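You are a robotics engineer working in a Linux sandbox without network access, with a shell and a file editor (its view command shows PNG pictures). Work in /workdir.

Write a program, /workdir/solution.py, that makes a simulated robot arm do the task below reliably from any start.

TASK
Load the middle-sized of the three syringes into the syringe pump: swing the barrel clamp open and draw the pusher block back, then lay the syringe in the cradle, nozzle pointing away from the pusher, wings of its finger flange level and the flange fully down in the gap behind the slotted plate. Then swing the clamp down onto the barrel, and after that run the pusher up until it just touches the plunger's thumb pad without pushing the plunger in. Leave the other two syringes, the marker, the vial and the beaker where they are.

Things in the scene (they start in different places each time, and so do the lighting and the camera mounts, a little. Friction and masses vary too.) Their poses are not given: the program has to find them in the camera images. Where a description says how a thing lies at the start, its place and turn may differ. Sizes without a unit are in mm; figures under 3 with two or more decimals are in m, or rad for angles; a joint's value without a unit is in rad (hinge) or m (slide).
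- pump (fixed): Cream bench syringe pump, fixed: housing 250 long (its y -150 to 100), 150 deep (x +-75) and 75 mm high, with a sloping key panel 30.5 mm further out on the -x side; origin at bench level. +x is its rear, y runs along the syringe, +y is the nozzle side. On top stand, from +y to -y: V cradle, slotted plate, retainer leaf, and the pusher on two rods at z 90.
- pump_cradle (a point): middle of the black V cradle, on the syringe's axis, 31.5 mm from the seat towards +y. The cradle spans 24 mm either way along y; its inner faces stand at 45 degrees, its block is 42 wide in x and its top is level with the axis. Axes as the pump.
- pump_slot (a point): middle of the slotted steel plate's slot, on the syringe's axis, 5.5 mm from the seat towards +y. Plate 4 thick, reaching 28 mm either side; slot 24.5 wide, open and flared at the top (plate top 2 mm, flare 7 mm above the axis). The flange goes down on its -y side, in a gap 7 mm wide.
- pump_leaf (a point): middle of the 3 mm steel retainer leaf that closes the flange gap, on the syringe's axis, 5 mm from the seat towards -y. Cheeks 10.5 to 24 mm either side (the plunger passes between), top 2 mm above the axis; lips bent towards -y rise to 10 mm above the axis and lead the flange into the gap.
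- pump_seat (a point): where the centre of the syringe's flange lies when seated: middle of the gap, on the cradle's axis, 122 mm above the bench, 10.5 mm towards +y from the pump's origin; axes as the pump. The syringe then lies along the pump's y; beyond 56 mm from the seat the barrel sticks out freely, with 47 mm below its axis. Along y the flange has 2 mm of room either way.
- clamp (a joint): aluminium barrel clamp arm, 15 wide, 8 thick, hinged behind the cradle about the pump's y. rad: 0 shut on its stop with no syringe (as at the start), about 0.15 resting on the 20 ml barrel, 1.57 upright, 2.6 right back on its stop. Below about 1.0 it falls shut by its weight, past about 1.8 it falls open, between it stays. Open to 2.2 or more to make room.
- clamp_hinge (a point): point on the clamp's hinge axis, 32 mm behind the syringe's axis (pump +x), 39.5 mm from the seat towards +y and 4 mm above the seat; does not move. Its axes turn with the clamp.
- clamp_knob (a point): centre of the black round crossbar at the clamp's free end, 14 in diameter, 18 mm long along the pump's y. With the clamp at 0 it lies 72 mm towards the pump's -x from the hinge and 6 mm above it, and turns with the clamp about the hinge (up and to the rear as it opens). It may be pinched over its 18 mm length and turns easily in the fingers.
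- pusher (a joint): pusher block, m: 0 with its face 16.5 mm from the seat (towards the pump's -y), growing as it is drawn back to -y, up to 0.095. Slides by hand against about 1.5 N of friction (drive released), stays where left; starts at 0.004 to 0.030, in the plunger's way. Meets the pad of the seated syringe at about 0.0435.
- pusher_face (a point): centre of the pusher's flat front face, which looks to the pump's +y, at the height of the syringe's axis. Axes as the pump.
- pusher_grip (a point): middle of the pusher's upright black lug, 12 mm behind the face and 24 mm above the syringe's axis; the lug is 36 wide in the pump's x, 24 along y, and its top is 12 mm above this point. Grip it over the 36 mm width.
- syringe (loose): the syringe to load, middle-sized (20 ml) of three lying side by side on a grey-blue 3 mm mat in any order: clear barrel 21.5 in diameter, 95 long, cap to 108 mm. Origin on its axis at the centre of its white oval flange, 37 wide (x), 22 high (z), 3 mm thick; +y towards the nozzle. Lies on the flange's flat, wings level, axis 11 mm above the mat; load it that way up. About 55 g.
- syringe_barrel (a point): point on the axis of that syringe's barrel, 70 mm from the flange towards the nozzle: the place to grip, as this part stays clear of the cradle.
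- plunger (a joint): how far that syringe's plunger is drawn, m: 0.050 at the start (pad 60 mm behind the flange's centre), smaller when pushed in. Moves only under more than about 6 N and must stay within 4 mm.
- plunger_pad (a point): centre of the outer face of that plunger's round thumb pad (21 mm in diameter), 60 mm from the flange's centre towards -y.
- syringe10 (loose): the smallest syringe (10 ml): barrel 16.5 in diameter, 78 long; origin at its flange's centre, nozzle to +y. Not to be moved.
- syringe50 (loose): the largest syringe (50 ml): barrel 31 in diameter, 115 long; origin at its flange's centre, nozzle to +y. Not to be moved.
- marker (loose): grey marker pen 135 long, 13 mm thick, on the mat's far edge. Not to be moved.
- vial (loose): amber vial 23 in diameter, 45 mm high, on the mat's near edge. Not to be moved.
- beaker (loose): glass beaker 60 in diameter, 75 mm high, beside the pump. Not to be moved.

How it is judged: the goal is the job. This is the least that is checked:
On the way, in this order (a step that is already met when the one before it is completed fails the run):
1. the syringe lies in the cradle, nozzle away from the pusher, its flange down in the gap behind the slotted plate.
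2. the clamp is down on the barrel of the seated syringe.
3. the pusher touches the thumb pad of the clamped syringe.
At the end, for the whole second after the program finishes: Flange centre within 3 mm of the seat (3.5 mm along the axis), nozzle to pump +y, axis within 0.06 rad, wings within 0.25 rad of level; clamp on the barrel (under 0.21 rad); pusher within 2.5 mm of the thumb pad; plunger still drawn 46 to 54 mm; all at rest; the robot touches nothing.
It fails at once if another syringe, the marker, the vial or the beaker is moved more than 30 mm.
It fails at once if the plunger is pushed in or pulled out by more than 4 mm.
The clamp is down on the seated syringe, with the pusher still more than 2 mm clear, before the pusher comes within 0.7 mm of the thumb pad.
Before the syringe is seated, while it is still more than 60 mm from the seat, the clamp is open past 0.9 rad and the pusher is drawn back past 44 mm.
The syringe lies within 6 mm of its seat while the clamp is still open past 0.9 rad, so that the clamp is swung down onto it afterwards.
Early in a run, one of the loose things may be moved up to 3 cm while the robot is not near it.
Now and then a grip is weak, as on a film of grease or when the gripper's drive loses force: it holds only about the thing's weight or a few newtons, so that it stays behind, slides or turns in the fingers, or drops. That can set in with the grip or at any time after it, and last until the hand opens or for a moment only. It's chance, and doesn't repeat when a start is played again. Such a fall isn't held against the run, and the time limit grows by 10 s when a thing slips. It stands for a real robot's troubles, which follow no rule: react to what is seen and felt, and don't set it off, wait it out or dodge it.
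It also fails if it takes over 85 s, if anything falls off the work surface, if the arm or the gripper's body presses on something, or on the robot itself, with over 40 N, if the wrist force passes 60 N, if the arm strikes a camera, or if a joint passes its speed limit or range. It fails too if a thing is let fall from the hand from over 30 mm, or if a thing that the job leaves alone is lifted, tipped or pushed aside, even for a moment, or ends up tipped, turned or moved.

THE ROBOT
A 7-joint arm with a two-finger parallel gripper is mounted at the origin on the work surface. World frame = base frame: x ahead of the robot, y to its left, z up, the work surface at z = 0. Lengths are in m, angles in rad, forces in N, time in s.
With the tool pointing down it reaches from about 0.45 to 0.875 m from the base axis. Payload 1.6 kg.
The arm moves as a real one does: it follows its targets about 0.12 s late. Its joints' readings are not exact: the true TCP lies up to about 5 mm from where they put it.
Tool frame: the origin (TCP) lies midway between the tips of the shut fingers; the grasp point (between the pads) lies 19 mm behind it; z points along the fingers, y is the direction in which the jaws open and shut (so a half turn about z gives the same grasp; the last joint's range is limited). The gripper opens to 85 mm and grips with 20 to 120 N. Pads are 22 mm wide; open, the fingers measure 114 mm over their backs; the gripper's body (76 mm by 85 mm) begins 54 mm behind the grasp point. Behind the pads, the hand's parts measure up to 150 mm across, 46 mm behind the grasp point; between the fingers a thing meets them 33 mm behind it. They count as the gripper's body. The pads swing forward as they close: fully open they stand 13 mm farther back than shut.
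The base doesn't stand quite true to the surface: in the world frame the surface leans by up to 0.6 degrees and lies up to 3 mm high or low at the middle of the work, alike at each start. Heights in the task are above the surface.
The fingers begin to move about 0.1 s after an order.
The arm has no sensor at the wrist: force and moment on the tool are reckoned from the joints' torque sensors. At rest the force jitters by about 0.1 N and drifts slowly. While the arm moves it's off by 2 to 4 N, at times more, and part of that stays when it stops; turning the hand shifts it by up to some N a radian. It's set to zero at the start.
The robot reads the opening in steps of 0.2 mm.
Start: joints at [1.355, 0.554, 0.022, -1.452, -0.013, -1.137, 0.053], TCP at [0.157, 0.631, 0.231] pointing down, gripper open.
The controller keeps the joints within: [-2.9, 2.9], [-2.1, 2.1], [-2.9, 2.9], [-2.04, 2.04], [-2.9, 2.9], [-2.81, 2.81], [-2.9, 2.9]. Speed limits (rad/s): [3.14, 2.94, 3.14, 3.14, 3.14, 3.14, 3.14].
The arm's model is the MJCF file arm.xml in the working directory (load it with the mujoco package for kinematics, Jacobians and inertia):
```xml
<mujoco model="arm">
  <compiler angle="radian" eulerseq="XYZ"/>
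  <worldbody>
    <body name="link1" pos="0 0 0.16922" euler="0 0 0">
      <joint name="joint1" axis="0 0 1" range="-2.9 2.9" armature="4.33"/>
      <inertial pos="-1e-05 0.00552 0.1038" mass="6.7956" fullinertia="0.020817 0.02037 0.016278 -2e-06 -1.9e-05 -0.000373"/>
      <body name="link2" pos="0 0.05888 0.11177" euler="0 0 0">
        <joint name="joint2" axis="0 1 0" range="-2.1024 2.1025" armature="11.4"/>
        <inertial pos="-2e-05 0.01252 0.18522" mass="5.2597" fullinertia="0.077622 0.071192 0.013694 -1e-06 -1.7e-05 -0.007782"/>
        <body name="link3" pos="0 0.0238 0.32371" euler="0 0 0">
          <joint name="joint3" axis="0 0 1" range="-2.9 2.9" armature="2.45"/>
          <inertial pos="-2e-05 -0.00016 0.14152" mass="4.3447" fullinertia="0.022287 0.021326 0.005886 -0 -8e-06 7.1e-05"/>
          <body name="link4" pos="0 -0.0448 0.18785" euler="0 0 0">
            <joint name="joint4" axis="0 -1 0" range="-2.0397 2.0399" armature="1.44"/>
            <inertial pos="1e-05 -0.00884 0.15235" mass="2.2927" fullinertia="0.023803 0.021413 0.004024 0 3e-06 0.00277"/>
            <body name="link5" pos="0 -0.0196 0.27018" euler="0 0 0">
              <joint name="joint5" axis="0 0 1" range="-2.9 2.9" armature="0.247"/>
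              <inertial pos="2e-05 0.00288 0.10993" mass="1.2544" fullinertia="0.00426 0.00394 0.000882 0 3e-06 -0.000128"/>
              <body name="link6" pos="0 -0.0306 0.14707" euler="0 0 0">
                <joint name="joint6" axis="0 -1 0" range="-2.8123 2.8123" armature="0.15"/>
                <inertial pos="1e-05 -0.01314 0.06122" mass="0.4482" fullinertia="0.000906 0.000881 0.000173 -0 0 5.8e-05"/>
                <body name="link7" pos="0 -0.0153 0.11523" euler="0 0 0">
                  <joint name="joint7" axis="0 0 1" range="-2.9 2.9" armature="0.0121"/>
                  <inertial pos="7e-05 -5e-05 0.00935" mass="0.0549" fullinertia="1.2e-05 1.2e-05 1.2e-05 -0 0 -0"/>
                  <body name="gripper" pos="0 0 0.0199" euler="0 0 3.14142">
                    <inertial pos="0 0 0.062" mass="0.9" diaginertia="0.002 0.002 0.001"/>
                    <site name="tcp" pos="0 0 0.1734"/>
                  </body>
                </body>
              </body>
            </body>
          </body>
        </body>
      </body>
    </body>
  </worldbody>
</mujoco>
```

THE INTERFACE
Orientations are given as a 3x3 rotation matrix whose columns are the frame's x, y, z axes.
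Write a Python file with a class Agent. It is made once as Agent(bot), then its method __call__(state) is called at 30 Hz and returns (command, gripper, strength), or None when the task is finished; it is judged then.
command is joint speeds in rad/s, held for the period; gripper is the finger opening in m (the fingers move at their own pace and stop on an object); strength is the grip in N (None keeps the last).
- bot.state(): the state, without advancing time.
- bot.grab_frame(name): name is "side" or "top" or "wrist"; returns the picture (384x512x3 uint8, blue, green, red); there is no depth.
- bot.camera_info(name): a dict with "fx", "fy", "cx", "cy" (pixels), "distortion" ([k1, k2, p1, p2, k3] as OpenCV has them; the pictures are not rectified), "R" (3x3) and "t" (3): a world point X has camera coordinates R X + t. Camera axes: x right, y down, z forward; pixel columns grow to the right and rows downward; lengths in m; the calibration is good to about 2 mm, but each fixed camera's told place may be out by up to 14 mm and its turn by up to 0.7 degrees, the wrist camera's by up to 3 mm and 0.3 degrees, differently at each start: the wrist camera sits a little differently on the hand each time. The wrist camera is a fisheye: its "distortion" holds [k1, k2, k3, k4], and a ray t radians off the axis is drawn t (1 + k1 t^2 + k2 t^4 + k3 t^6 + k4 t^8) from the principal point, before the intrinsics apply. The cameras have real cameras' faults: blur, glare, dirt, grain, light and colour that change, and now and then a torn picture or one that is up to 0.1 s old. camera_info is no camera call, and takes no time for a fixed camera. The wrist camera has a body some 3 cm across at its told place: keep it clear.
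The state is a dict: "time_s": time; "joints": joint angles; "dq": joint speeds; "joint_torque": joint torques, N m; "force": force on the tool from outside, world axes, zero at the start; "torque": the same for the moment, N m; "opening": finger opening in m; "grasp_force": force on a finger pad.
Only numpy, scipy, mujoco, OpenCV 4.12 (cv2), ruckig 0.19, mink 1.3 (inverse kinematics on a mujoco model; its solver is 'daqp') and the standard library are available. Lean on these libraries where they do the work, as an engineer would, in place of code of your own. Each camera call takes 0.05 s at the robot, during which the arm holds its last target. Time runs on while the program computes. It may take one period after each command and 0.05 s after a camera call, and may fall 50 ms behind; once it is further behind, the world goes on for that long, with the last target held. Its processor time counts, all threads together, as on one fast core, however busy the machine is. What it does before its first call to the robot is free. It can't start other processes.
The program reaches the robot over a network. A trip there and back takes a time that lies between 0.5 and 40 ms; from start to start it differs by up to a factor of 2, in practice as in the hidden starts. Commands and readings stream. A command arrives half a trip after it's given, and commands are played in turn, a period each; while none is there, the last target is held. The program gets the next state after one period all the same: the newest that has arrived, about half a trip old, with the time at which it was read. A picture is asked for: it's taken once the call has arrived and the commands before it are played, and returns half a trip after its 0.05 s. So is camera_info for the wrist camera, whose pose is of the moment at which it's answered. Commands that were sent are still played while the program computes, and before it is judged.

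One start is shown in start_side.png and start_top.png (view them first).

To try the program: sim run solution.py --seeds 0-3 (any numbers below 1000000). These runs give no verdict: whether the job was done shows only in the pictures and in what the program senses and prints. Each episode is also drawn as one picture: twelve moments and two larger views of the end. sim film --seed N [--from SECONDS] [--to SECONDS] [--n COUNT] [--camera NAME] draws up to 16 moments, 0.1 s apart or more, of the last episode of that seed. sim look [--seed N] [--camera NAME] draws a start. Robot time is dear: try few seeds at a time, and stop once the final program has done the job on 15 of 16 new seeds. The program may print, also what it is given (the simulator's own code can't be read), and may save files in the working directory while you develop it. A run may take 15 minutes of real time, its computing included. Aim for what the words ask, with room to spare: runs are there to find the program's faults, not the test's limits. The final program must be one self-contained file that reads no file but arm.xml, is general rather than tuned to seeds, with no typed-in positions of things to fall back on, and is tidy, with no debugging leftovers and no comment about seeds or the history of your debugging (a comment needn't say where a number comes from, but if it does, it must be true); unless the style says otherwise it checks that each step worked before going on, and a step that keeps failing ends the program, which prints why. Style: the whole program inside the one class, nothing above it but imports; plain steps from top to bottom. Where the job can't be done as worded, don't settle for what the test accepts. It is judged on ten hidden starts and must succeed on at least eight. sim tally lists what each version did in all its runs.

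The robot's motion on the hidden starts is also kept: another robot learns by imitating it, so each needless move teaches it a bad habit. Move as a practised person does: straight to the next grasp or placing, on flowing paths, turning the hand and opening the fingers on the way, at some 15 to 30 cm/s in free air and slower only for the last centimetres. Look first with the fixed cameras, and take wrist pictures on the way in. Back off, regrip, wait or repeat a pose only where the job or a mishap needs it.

View /workdir/start_side.png

View /workdir/start_top.png

```bash
cd /workdir; ls -la; sim --help; sim run --help; sim look --help; sim film --help; nproc; python -V
```

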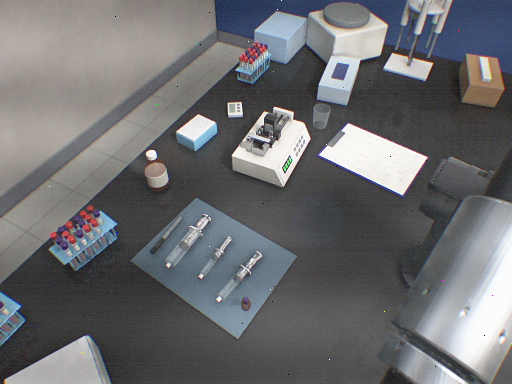

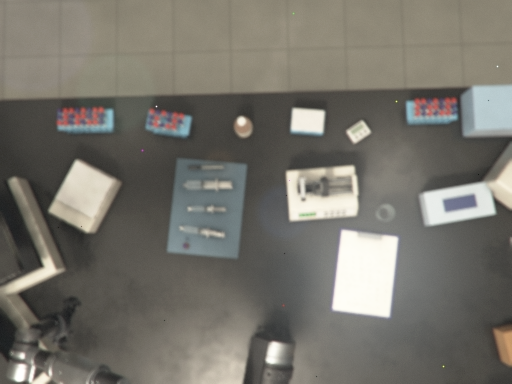

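```text
total 588
drwxr-xr-x  3 agent agent   4096 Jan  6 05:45 .
drwxr-xr-x 23 root  root    4096 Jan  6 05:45 ..
-rw-r--r--  1 agent agent   2410 Jan  1  1970 arm.xml
drwxr-xr-x  2 agent agent   4096 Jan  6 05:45 pics
-rw-r--r--  1 agent agent 349769 Jan  1  1970 start_side.png
-rw-r--r--  1 agent agent 230476 Jan  1  1970 start_top.png
usage: sim [-h] {run,look,film,tally} ...

positional arguments:
  {run,look,film,tally}

options:
  -h, --help            show this help message and exit
usage: sim run [-h] [--seeds SEEDS] [--film] program

positional arguments:
  program

options:
  -h, --help     show this help message and exit
  --seeds SEEDS
  --film
usage: sim look [-h] [--seed SEED] [--camera CAMERA]

options:
  -h, --help       show this help message and exit
  --seed SEED
  --camera CAMERA
usage: sim film [-h] [--seed SEED] [--from START] [--to STOP] [--n N]
                [--camera CAMERA]

options:
  -h, --help       show this help message and exit
  --seed SEED
  --from START
  --to STOP
  --n N
  --camera CAMERA
4
Python 3.13.15
```

```bash
cd /workdir; sim tally; for s in 0 1 2 3; do sim look --seed $s; done; sim look --seed 0 --camera wrist; ls pics; pip list 2>/dev/null
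```

```text
no runs yet
picture: /workdir/pics/look_1.png
picture: /workdir/pics/look_2.png
picture: /workdir/pics/look_3.png
picture: /workdir/pics/look_4.png
picture: /workdir/pics/look_5.png
look_1.png
look_2.png
look_3.png
look_4.png
look_5.png
```

View /workdir/pics/look_1.png

View /workdir/pics/look_2.png

View /workdir/pics/look_5.png

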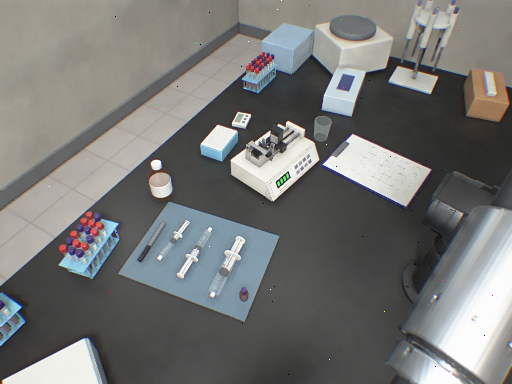

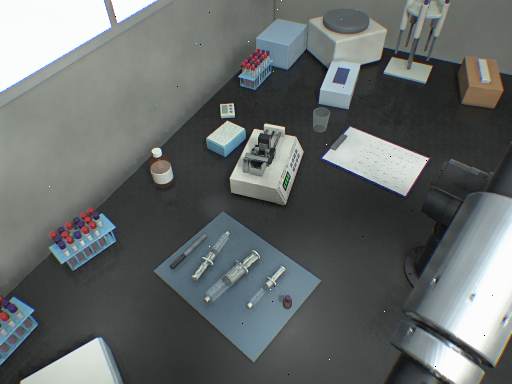

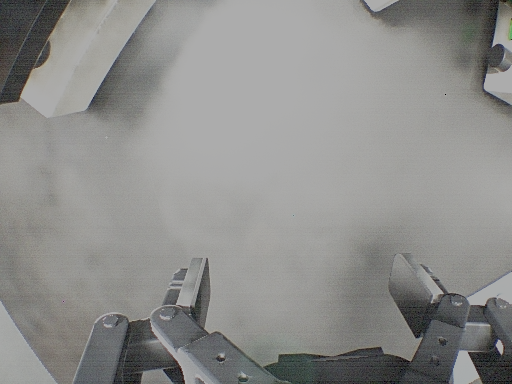

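```bash
cd /workdir; mkdir -p dev data; cat > dev/probe0.py <<'E'
import numpy as np, cv2, pickle, time, os
class Agent:
    def __init__(s,bot):
        s.bot=bot
        out={'state':bot.state()}
        for n in ['side','top','wrist']:
            out[n]=[bot.grab_frame(n) for i in range(2)]; out[n+'_info']=bot.camera_info(n)
        out['state2']=bot.state()
        k=len([f for f in os.listdir('data') if f.startswith('p0_')])
        pickle.dump(out,open('data/p0_%d_%d.pkl'%(k,os.getpid()),'wb'))
        print({k:v for k,v in out.items() if 'info' in k or 'state' in k})
    def __call__(s,st): return None
E
sim run dev/probe0.py --seeds 0-1; ls data pics
```

```text
seed 0: ran (1.67 s)
  peaks (forces smoothed over 0.04 s; joint_speed as a share of its limit): {'wrist_N': 0.03, 'joint_speed': 0.0}
  printed:
    {'state': {'time_s': 0.0, 'joints': array([ 1.35518782,  0.55370805,  0.02248805, -1.45252945, -0.01292331,
           -1.13660096,  0.05282298]), 'dq': array([-0.0020465 , -0.00085503, -0.00166511, -0.00037226,  0.000483  ,
            0.0026401 ,  0.00056229]), 'joint_torque': array([-5.39722745e-02, -4.55707348e+01, -1.63440227e+00,  1.26884602e+01,
           -5.37290658e-01, -6.37758553e-03,  5.42316833e-02]), 'force': array([0., 0., 0.]), 'torque': array([-0.00300176, -0.00194165, -0.00451512]), 'grasp_force': 0.0, 'opening': 0.085428}, 'side_info': {'fx': 391.672, 'fy': 391.672, 'cx': 253.02800000000002, 'cy': 173.652, 'distortion': array([0., 0., 0., 0., 0.]), 'R': array([[-0.86592602, -0.49983328,  0.01840679],
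           [-0.36732247,  0.61052082, -0.7016684 ],
           [ 0.33947949, -0.61435415, -0.71226586]]), 't': array([0.4690446 , 0.28641326, 1.01154556])}, 'top_info': {'fx': 484.05333333333334, 'fy': 484.05333333333334, 'cx': 268.94, 'cy': 202.91333333333333, 'distortion': array([-0.0024,  0.    ,  0.    ,  0.    ,  0.    ]), 'R': array([[-0.01304035, -0.99990851,  0.00359407],
           [-0.9966493 ,  0.01270741, -0.08080036],
           [ 0.0807473 , -0.00463569, -0.99672383]]), 't': array([-0.01726742,  0.56781872,  1.79646219])}, 'wrist_info': {'fx': 335.44000000000005, 'fy': 335.20000000000005, 'cx': 255.5, 'cy': 191.5, 'distortion': array([-0.012,  0.   ,  0.   ,  0.   ]), 'R': array([[ 0.97059908, -0.24069855, -0.00128025],
           [-0.22830412, -0.9222784 ,  0.31189707],
           [-0.07625392, -0.30243472, -0.95011504]]), 't': array([0.02065876, 0.57677287, 0.58204743])}, 'state2': {'time_s': 0.3667, 'joints': array([ 1.35519828,  0.55371471,  0.02245737, -1.45253474, -0.0129355 ,
           -1.13657543,  0.05280811]), 'dq': array([ 1.78556842e-03,  4.44168400e-04, -8.08361209e-04, -4.27239699e-05,
            5.89432863e-05, -6.03225832e-04, -1.20133085e-03]), 'joint_torque': array([-2.56779657e-02, -4.56834643e+01, -1.62766032e+00,  1.27122692e+01,
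           -5.38973512e-01, -6.40076880e-02, -4.79247137e-02]), 'force': array([-0.07542719, -0.2007891 , -0.08561533]), 'torque': array([-0.02010371,  0.01222446,  0.00347239]), 'grasp_force': 0.0, 'opening': 0.085428}}
seed 1: ran (1.67 s)
  peaks (forces smoothed over 0.04 s; joint_speed as a share of its limit): {'wrist_N': 0.03, 'joint_speed': 0.0}
  printed:
    {'state': {'time_s': 0.0, 'joints': array([ 1.35520265,  0.55372164,  0.02246737, -1.45254421, -0.01291912,
           -1.13656173,  0.05279366]), 'dq': array([-0.00175839, -0.00012335,  0.00209374,  0.00133213,  0.00073031,
            0.00114462,  0.00112673]), 'joint_torque': array([-4.60629700e-02, -4.55118820e+01, -1.60610961e+00,  1.27585178e+01,
           -4.84865387e-01,  1.62259888e-02,  5.33102077e-02]), 'force': array([0., 0., 0.]), 'torque': array([ 0.00445557, -0.01019413,  0.00301604]), 'grasp_force': 0.0, 'opening': 0.085428}, 'side_info': {'fx': 391.672, 'fy': 391.672, 'cx': 253.02800000000002, 'cy': 173.652, 'distortion': array([0., 0., 0., 0., 0.]), 'R': array([[-0.8837928 , -0.46776217, -0.01043226],
           [-0.32743648,  0.63427986, -0.70033878],
           [ 0.33420896, -0.61553847, -0.71373438]]), 't': array([0.48284084, 0.26439411, 1.03393289])}, 'top_info': {'fx': 484.05333333333334, 'fy': 484.05333333333334, 'cx': 268.94, 'cy': 202.91333333333333, 'distortion': array([-0.0024,  0.    ,  0.    ,  0.    ,  0.    ]), 'R': array([[-0.0198545 , -0.99978593, -0.00582113],
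           [-0.99596058,  0.02028782, -0.08746953],
           [ 0.0875689 ,  0.00406095, -0.99615019]]), 't': array([0.01607339, 0.55361446, 1.80962622])}, 'wrist_info': {'fx': 335.44000000000005, 'fy': 335.20000000000005, 'cx': 255.5, 'cy': 191.5, 'distortion': array([-0.012,  0.   ,  0.   ,  0.   ]), 'R': array([[ 0.97059908, -0.24069855, -0.00128025],
           [-0.22830412, -0.9222784 ,  0.31189707],
           [-0.07625392, -0.30243472, -0.95011504]]), 't': array([0.02065945, 0.57677291, 0.58204754])}, 'state2': {'time_s': 0.375, 'joints': array([ 1.35521168,  0.55370507,  0.02246855, -1.45252739, -0.01291717,
           -1.13656851,  0.05279054]), 'dq': array([-7.14683767e-04, -7.95769008e-04, -1.56047389e-03,  6.67755487e-04,
           -5.73929933e-05,  3.20931093e-04,  7.37837375e-04]), 'joint_torque': array([-4.03446999e-02, -4.56415589e+01, -1.65847233e+00,  1.27262328e+01,
           -5.05384125e-01, -3.05330078e-02,  1.74697148e-03]), 'force': array([-0.06957329,  0.02007989, -0.09212692]), 'torque': array([-0.00793949,  0.01548617, -0.00619303]), 'grasp_force': 0.0, 'opening': 0.085428}}
2 run
data:
p0_0_1202.pkl
p0_1_1201.pkl

pics:
look_1.png
look_2.png
look_3.png
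look_4.png
look_5.png
```

```bash
cd /workdir; cat > dev/a0.py <<'E'
import numpy as np, mujoco, pickle, glob, cv2
np.set_printoptions(precision=4,suppress=True)
m=mujoco.MjModel.from_xml_path('arm.xml'); d=mujoco.MjData(m)
for f in sorted(glob.glob('data/p0*')):
    o=pickle.load(open(f,'rb'))
    d.qpos[:]=o['state2']['joints']; mujoco.mj_kinematics(m,d)
    p=d.site_xpos[0]; R=d.site_xmat[0].reshape(3,3)
    print(p,R)
    w=o['wrist_info']; C=-w['R'].T@w['t']
    print('cam in tool',R.T@(C-p)); print(R.T@w['R'].T)
    for n in ['side','top']:
        w=o[n+'_info']; print(n,-w['R'].T@w['t'])
E
python dev/a0.py
for s in 2 3 4 5 6 7 8 9 10 11 12 13; do sim look --seed $s --camera top; done; ls pics
```

```text
[0.1567 0.6303 0.2309] [[ 0.2413  0.9705 -0.0003]
 [ 0.9705 -0.2413 -0.0011]
 [-0.0011 -0.     -1.    ]]
cam in tool [ 0.0799 -0.0207 -0.1424]
[[ 0.0006 -0.9505 -0.3109]
 [ 1.      0.001  -0.001 ]
 [ 0.0013 -0.3109  0.9505]]
side [0.168  0.681  0.9128]
top [ 0.4206 -0.0162  1.8365]
[0.1567 0.6303 0.2309] [[ 0.2412  0.9705 -0.0003]
 [ 0.9705 -0.2412 -0.001 ]
 [-0.0011 -0.     -1.    ]]
cam in tool [ 0.0799 -0.0206 -0.1424]
[[ 0.0006 -0.9504 -0.3109]
 [ 1.      0.0009 -0.001 ]
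 [ 0.0012 -0.3109  0.9504]]
side [0.1678 0.6946 0.9282]
top [ 0.3932 -0.0025  1.8512]
picture: /workdir/pics/look_6.png
picture: /workdir/pics/look_7.png
picture: /workdir/pics/look_8.png
picture: /workdir/pics/look_9.png
picture: /workdir/pics/look_10.png
picture: /workdir/pics/look_11.png
picture: /workdir/pics/look_12.png
picture: /workdir/pics/look_13.png
picture: /workdir/pics/look_14.png
picture: /workdir/pics/look_15.png
picture: /workdir/pics/look_16.png
picture: /workdir/pics/look_17.png
look_1.png
look_10.png
look_11.png
look_12.png
look_13.png
look_14.png
look_15.png
look_16.png
look_17.png
look_2.png
look_3.png
look_4.png
look_5.png
look_6.png
look_7.png
look_8.png
look_9.png
```

```bash
cd /workdir; python -c "
import cv2,numpy as np
ims=[cv2.imread(f'pics/look_{i}.png')[90:330,110:430] for i in range(6,18)]
ims=[cv2.resize(i,None,fx=1.5,fy=1.5,interpolation=cv2.INTER_CUBIC) for i in ims]
cv2.imwrite('data/m.png',np.vstack([np.hstack(ims[i:i+4]) for i in (0,4,8)]))"
```

View /workdir/data/m.png

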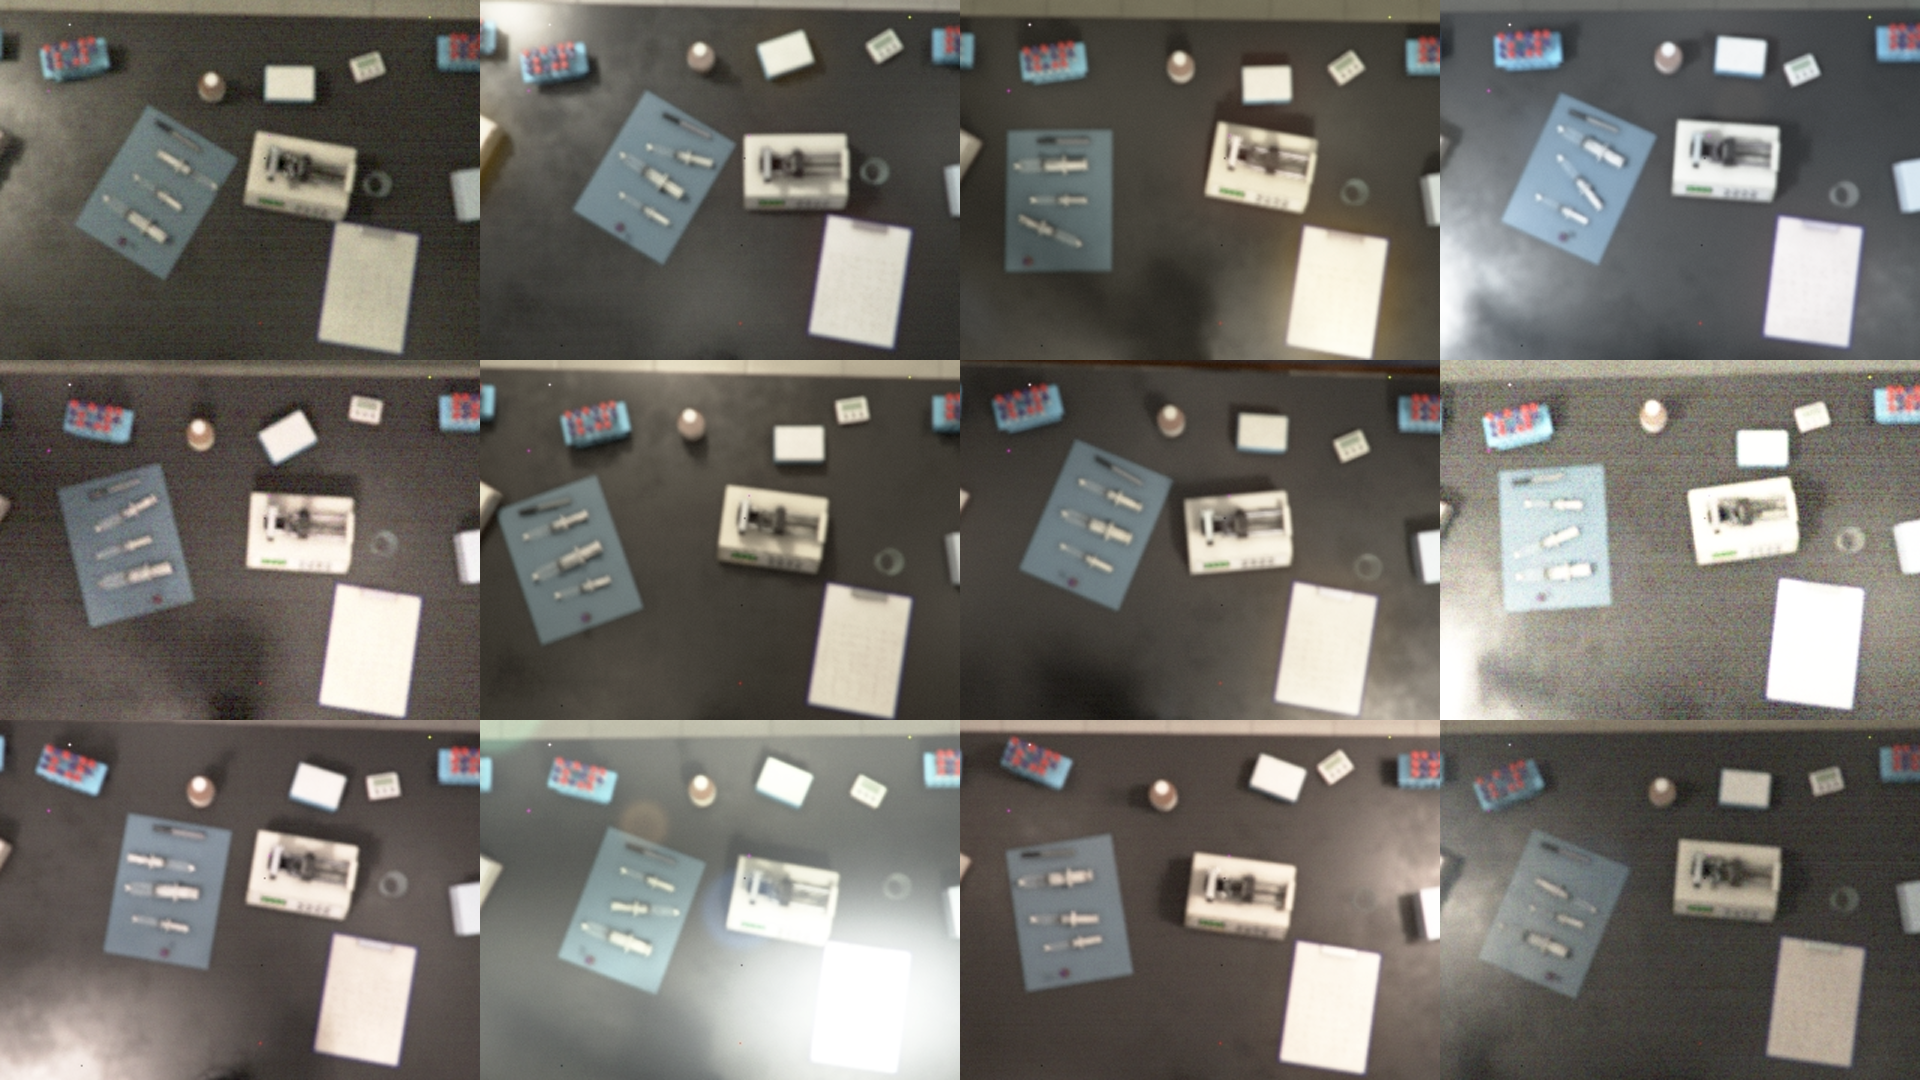

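```bash
cd /workdir; cat > dev/a1.py <<'E'
import numpy as np, pickle, glob, cv2
np.set_printoptions(precision=4,suppress=True)
rows=[]
for f in sorted(glob.glob('data/p0*')):
    o=pickle.load(open(f,'rb'))
    row=[]
    for n in ['top','side']:
      w=o[n+'_info']
      xs=np.arange(0.9,0.3,-0.001); ys=np.arange(0.45,-0.45,-0.001)
      X,Y=np.meshgrid(xs,ys,indexing='ij'); Z=np.where(Y<0.0,0.075,0.01)
      P=np.stack([X,Y,Z],-1)@w['R'].T+w['t']
      u=(P[...,0]/P[...,2]*w['fx']+w['cx']).astype('f4'); v=(P[...,1]/P[...,2]*w['fy']+w['cy']).astype('f4')
      im=cv2.remap(o[n][0],u,v,cv2.INTER_CUBIC)
      for k in range(0,900,100):
        cv2.putText(im,'%.2f'%ys[k],(k,12),0,0.4,(0,255,255)); cv2.line(im,(k,0),(k,20),(0,255,255))
      for k in range(0,600,100):
        cv2.putText(im,'%.2f'%xs[k],(0,k+12),0,0.4,(0,255,255)); cv2.line(im,(0,k),(20,k),(0,255,255))
      row.append(im)
    rows.append(np.hstack(row))
cv2.imwrite('data/m.png',np.vstack(rows))
E
python dev/a1.py; python -c "
import mink,ruckig,scipy;print(scipy.__version__)
try:
  import matplotlib; print('mpl')
except Exception as e: print(e)"
```

View /workdir/data/m.png

```text
1.16.1
No module named 'matplotlib'
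```

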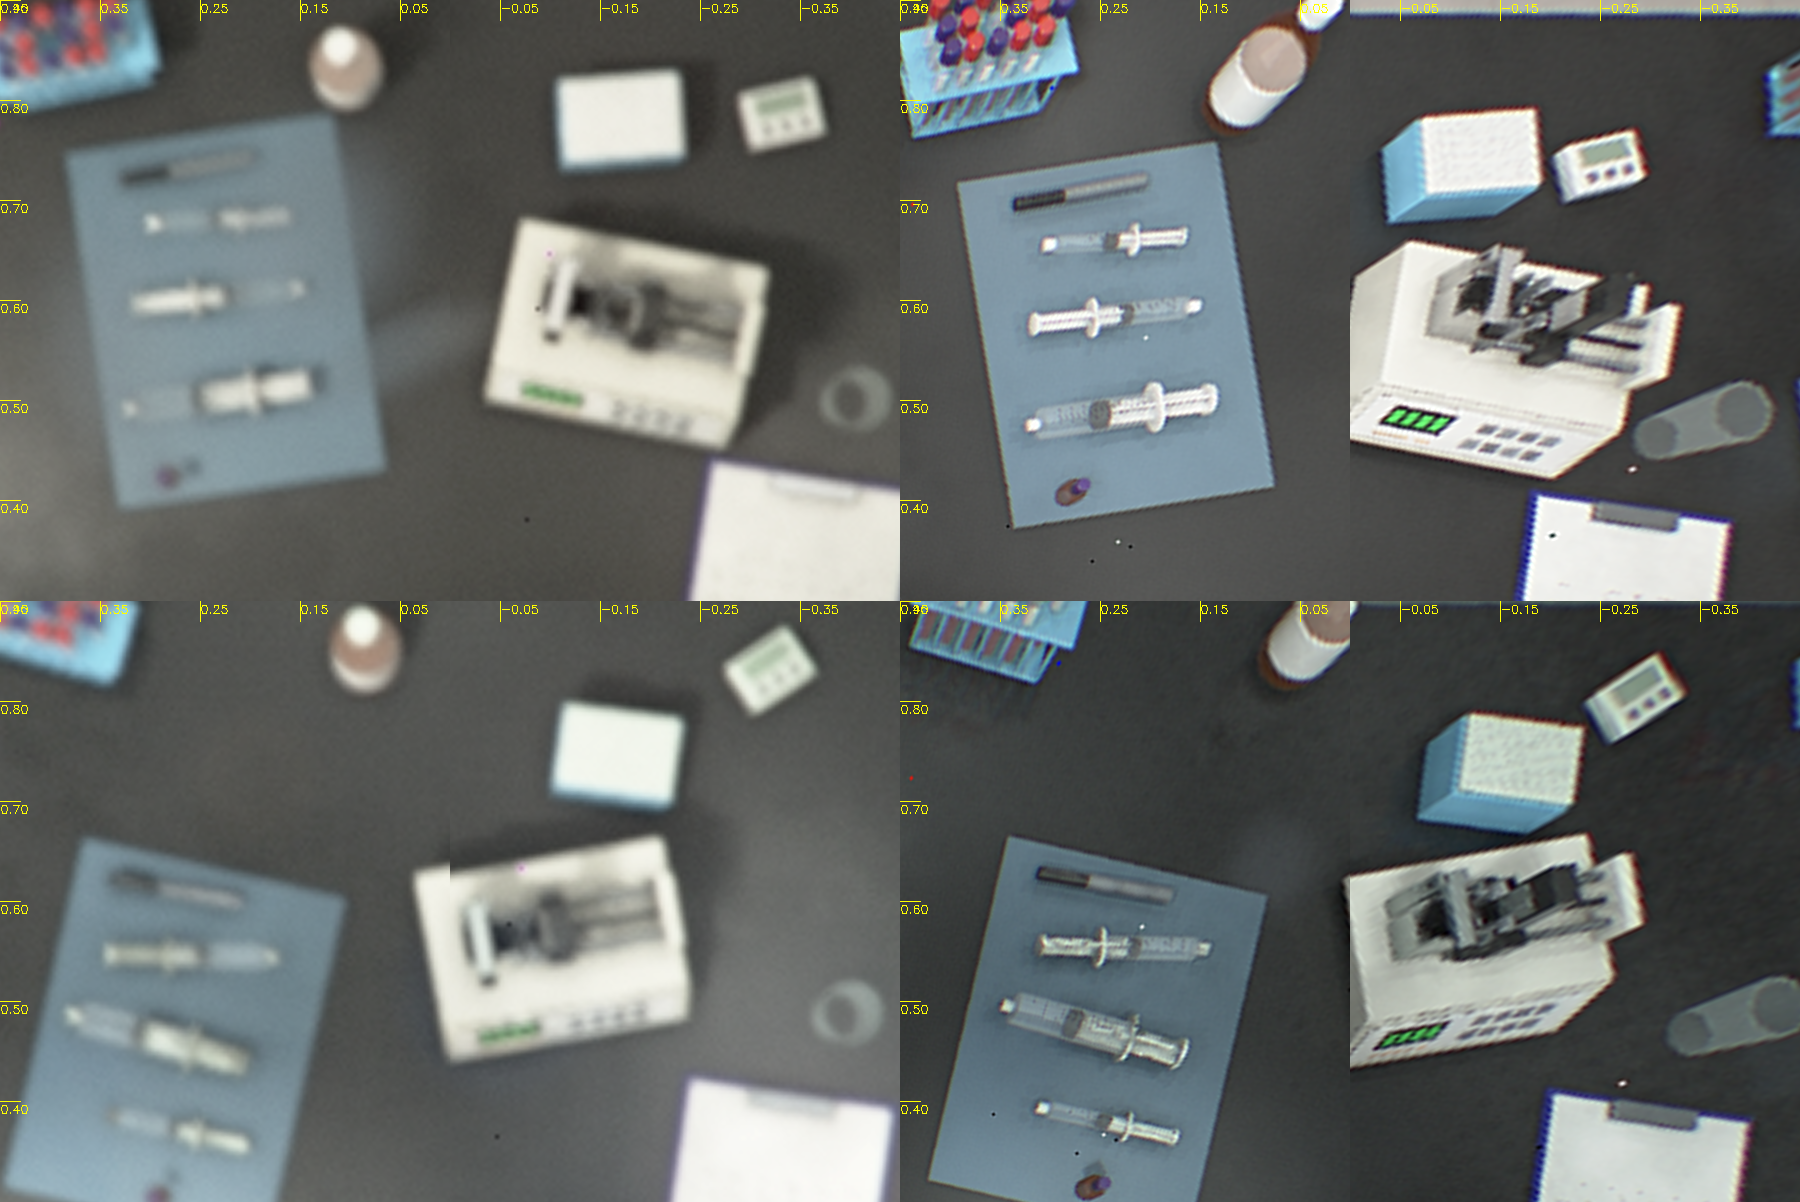

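```bash
cd /workdir; cat > dev/probe1.py <<'E'
import numpy as np, cv2, pickle, time, os, mujoco, mink
class Agent:
    def __init__(s,bot):
        s.m=mujoco.MjModel.from_xml_path('arm.xml'); s.c=mink.Configuration(s.m)
        s.task=mink.FrameTask('tcp','site',1.0,0.3,lm_damping=0); s.post=mink.PostureTask(s.m,1e-3)
        s.bot=bot; s.st=bot.state(); s.q=s.st['joints'].copy(); s.c.update(s.q); s.post.set_target(s.q)
        T=s.c.get_transform_frame_to_world('tcp','site').as_matrix()
        s.pose=np.r_[T[:3,3],np.arctan2(T[1,0],T[0,0])]
        s.g=0.085; s.log=[]; s.shots=[]; s.gen=s.run()
    def __call__(s,st):
        s.st=st; s.log.append((st,s.q.copy(),s.pose.copy())); return next(s.gen,None)
    def step(s,p):
        c,n=np.cos(p[3]),np.sin(p[3]); R=np.array([[c,n,0],[n,-c,0],[0,0,-1.]])
        s.task.set_target(mink.SE3.from_rotation_and_translation(mink.SO3.from_matrix(R),p[:3]))
        for i in range(2):
            v=mink.solve_ik(s.c,[s.task,s.post],1.0,'daqp',1e-8); s.c.integrate_inplace(v,1.0)
        v=(s.c.q-s.q)*30; s.q=s.c.q.copy(); s.pose=p.copy(); return v,s.g,20
    def go(s,p,T=None):
        p=np.array(p,float); a=s.pose.copy()
        T=T or max(0.6,np.linalg.norm(p[:3]-a[:3])/0.2,abs(p[3]-a[3])/1.0); n=int(T*30)
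        for i in range(1,n+1):
            u=i/n; yield s.step(a+(p-a)*(10*u**3-15*u**4+6*u**5))
    def shot(s,name,k=1):
        for i in range(10): yield s.step(s.pose)
        for i in range(k):
            s.shots.append(dict(name=name,img=s.bot.grab_frame('wrist'),info=s.bot.camera_info('wrist'),st=s.bot.state(),pose=s.pose.copy()))
    def run(s):
        o=np.array([0.585,-0.155]); a=-0.2; R=np.array([[np.cos(a),-np.sin(a)],[np.sin(a),np.cos(a)]])
        def P(x,y,z,yaw): return np.r_[o+R@[x,y],z,a+yaw]
        h=np.pi/2
        yield from s.go([0.58,0.2,0.22,h]); yield from s.shot('mat0')
        yield from s.go([0.585,0.19,0.10,h]); yield from s.shot('mat1')
        yield from s.go([0.585,0.19,0.06,h]); yield from s.shot('mat2')
        yield from s.go([0.585,0.19,0.25,h])
        for i,p in enumerate([(0,-0.03,0.25,h),(0,-0.03,0.19,h),(0,-0.1,0.19,h),(-0.04,0.05,0.28,0),(-0.04,0.05,0.22,0),(-0.04,0.05,0.18,0),(-0.04,-0.02,0.19,0),(-0.1,0.0,0.19,0),(0.06,0.03,0.2,0),(0,0.08,0.22,-h),(0,0.08,0.18,-h),(0,0.0,0.19,-h),(0,0.15,0.19,-h)]):
            yield from s.go(P(*p)); yield from s.shot('pump%d'%i)
        for g in (0.06,0.04,0.02,0.0):
            s.g=g
            for i in range(8): yield s.step(s.pose)
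            yield from s.shot('g%d'%(g*1000))
        yield from s.go(P(0,0.12,0.19,-h),3.0)
        pickle.dump((s.shots,s.log),open('data/p1.pkl','wb'))
E
sim run dev/probe1.py --seeds 0; python -c "
import pickle,cv2,numpy as np
S,L=pickle.load(open('data/p1.pkl','rb'))
ims=[]
for s in S:
  i=s['img'].copy(); cv2.putText(i,s['name'],(5,20),0,0.6,(0,0,255)); ims.append(i)
cv2.imwrite('data/m.png',np.vstack([np.hstack(ims[i:i+4]) for i in range(0,20,4)]))"
```

View /workdir/data/m.png

```text
seed 0: ran (29.97 s)
  peaks (forces smoothed over 0.04 s; joint_speed as a share of its limit): {'wrist_N': 1.73, 'joint_speed': 0.6}
seed 0 drawn, picture: /workdir/pics/film_3_0.png
1 run
```

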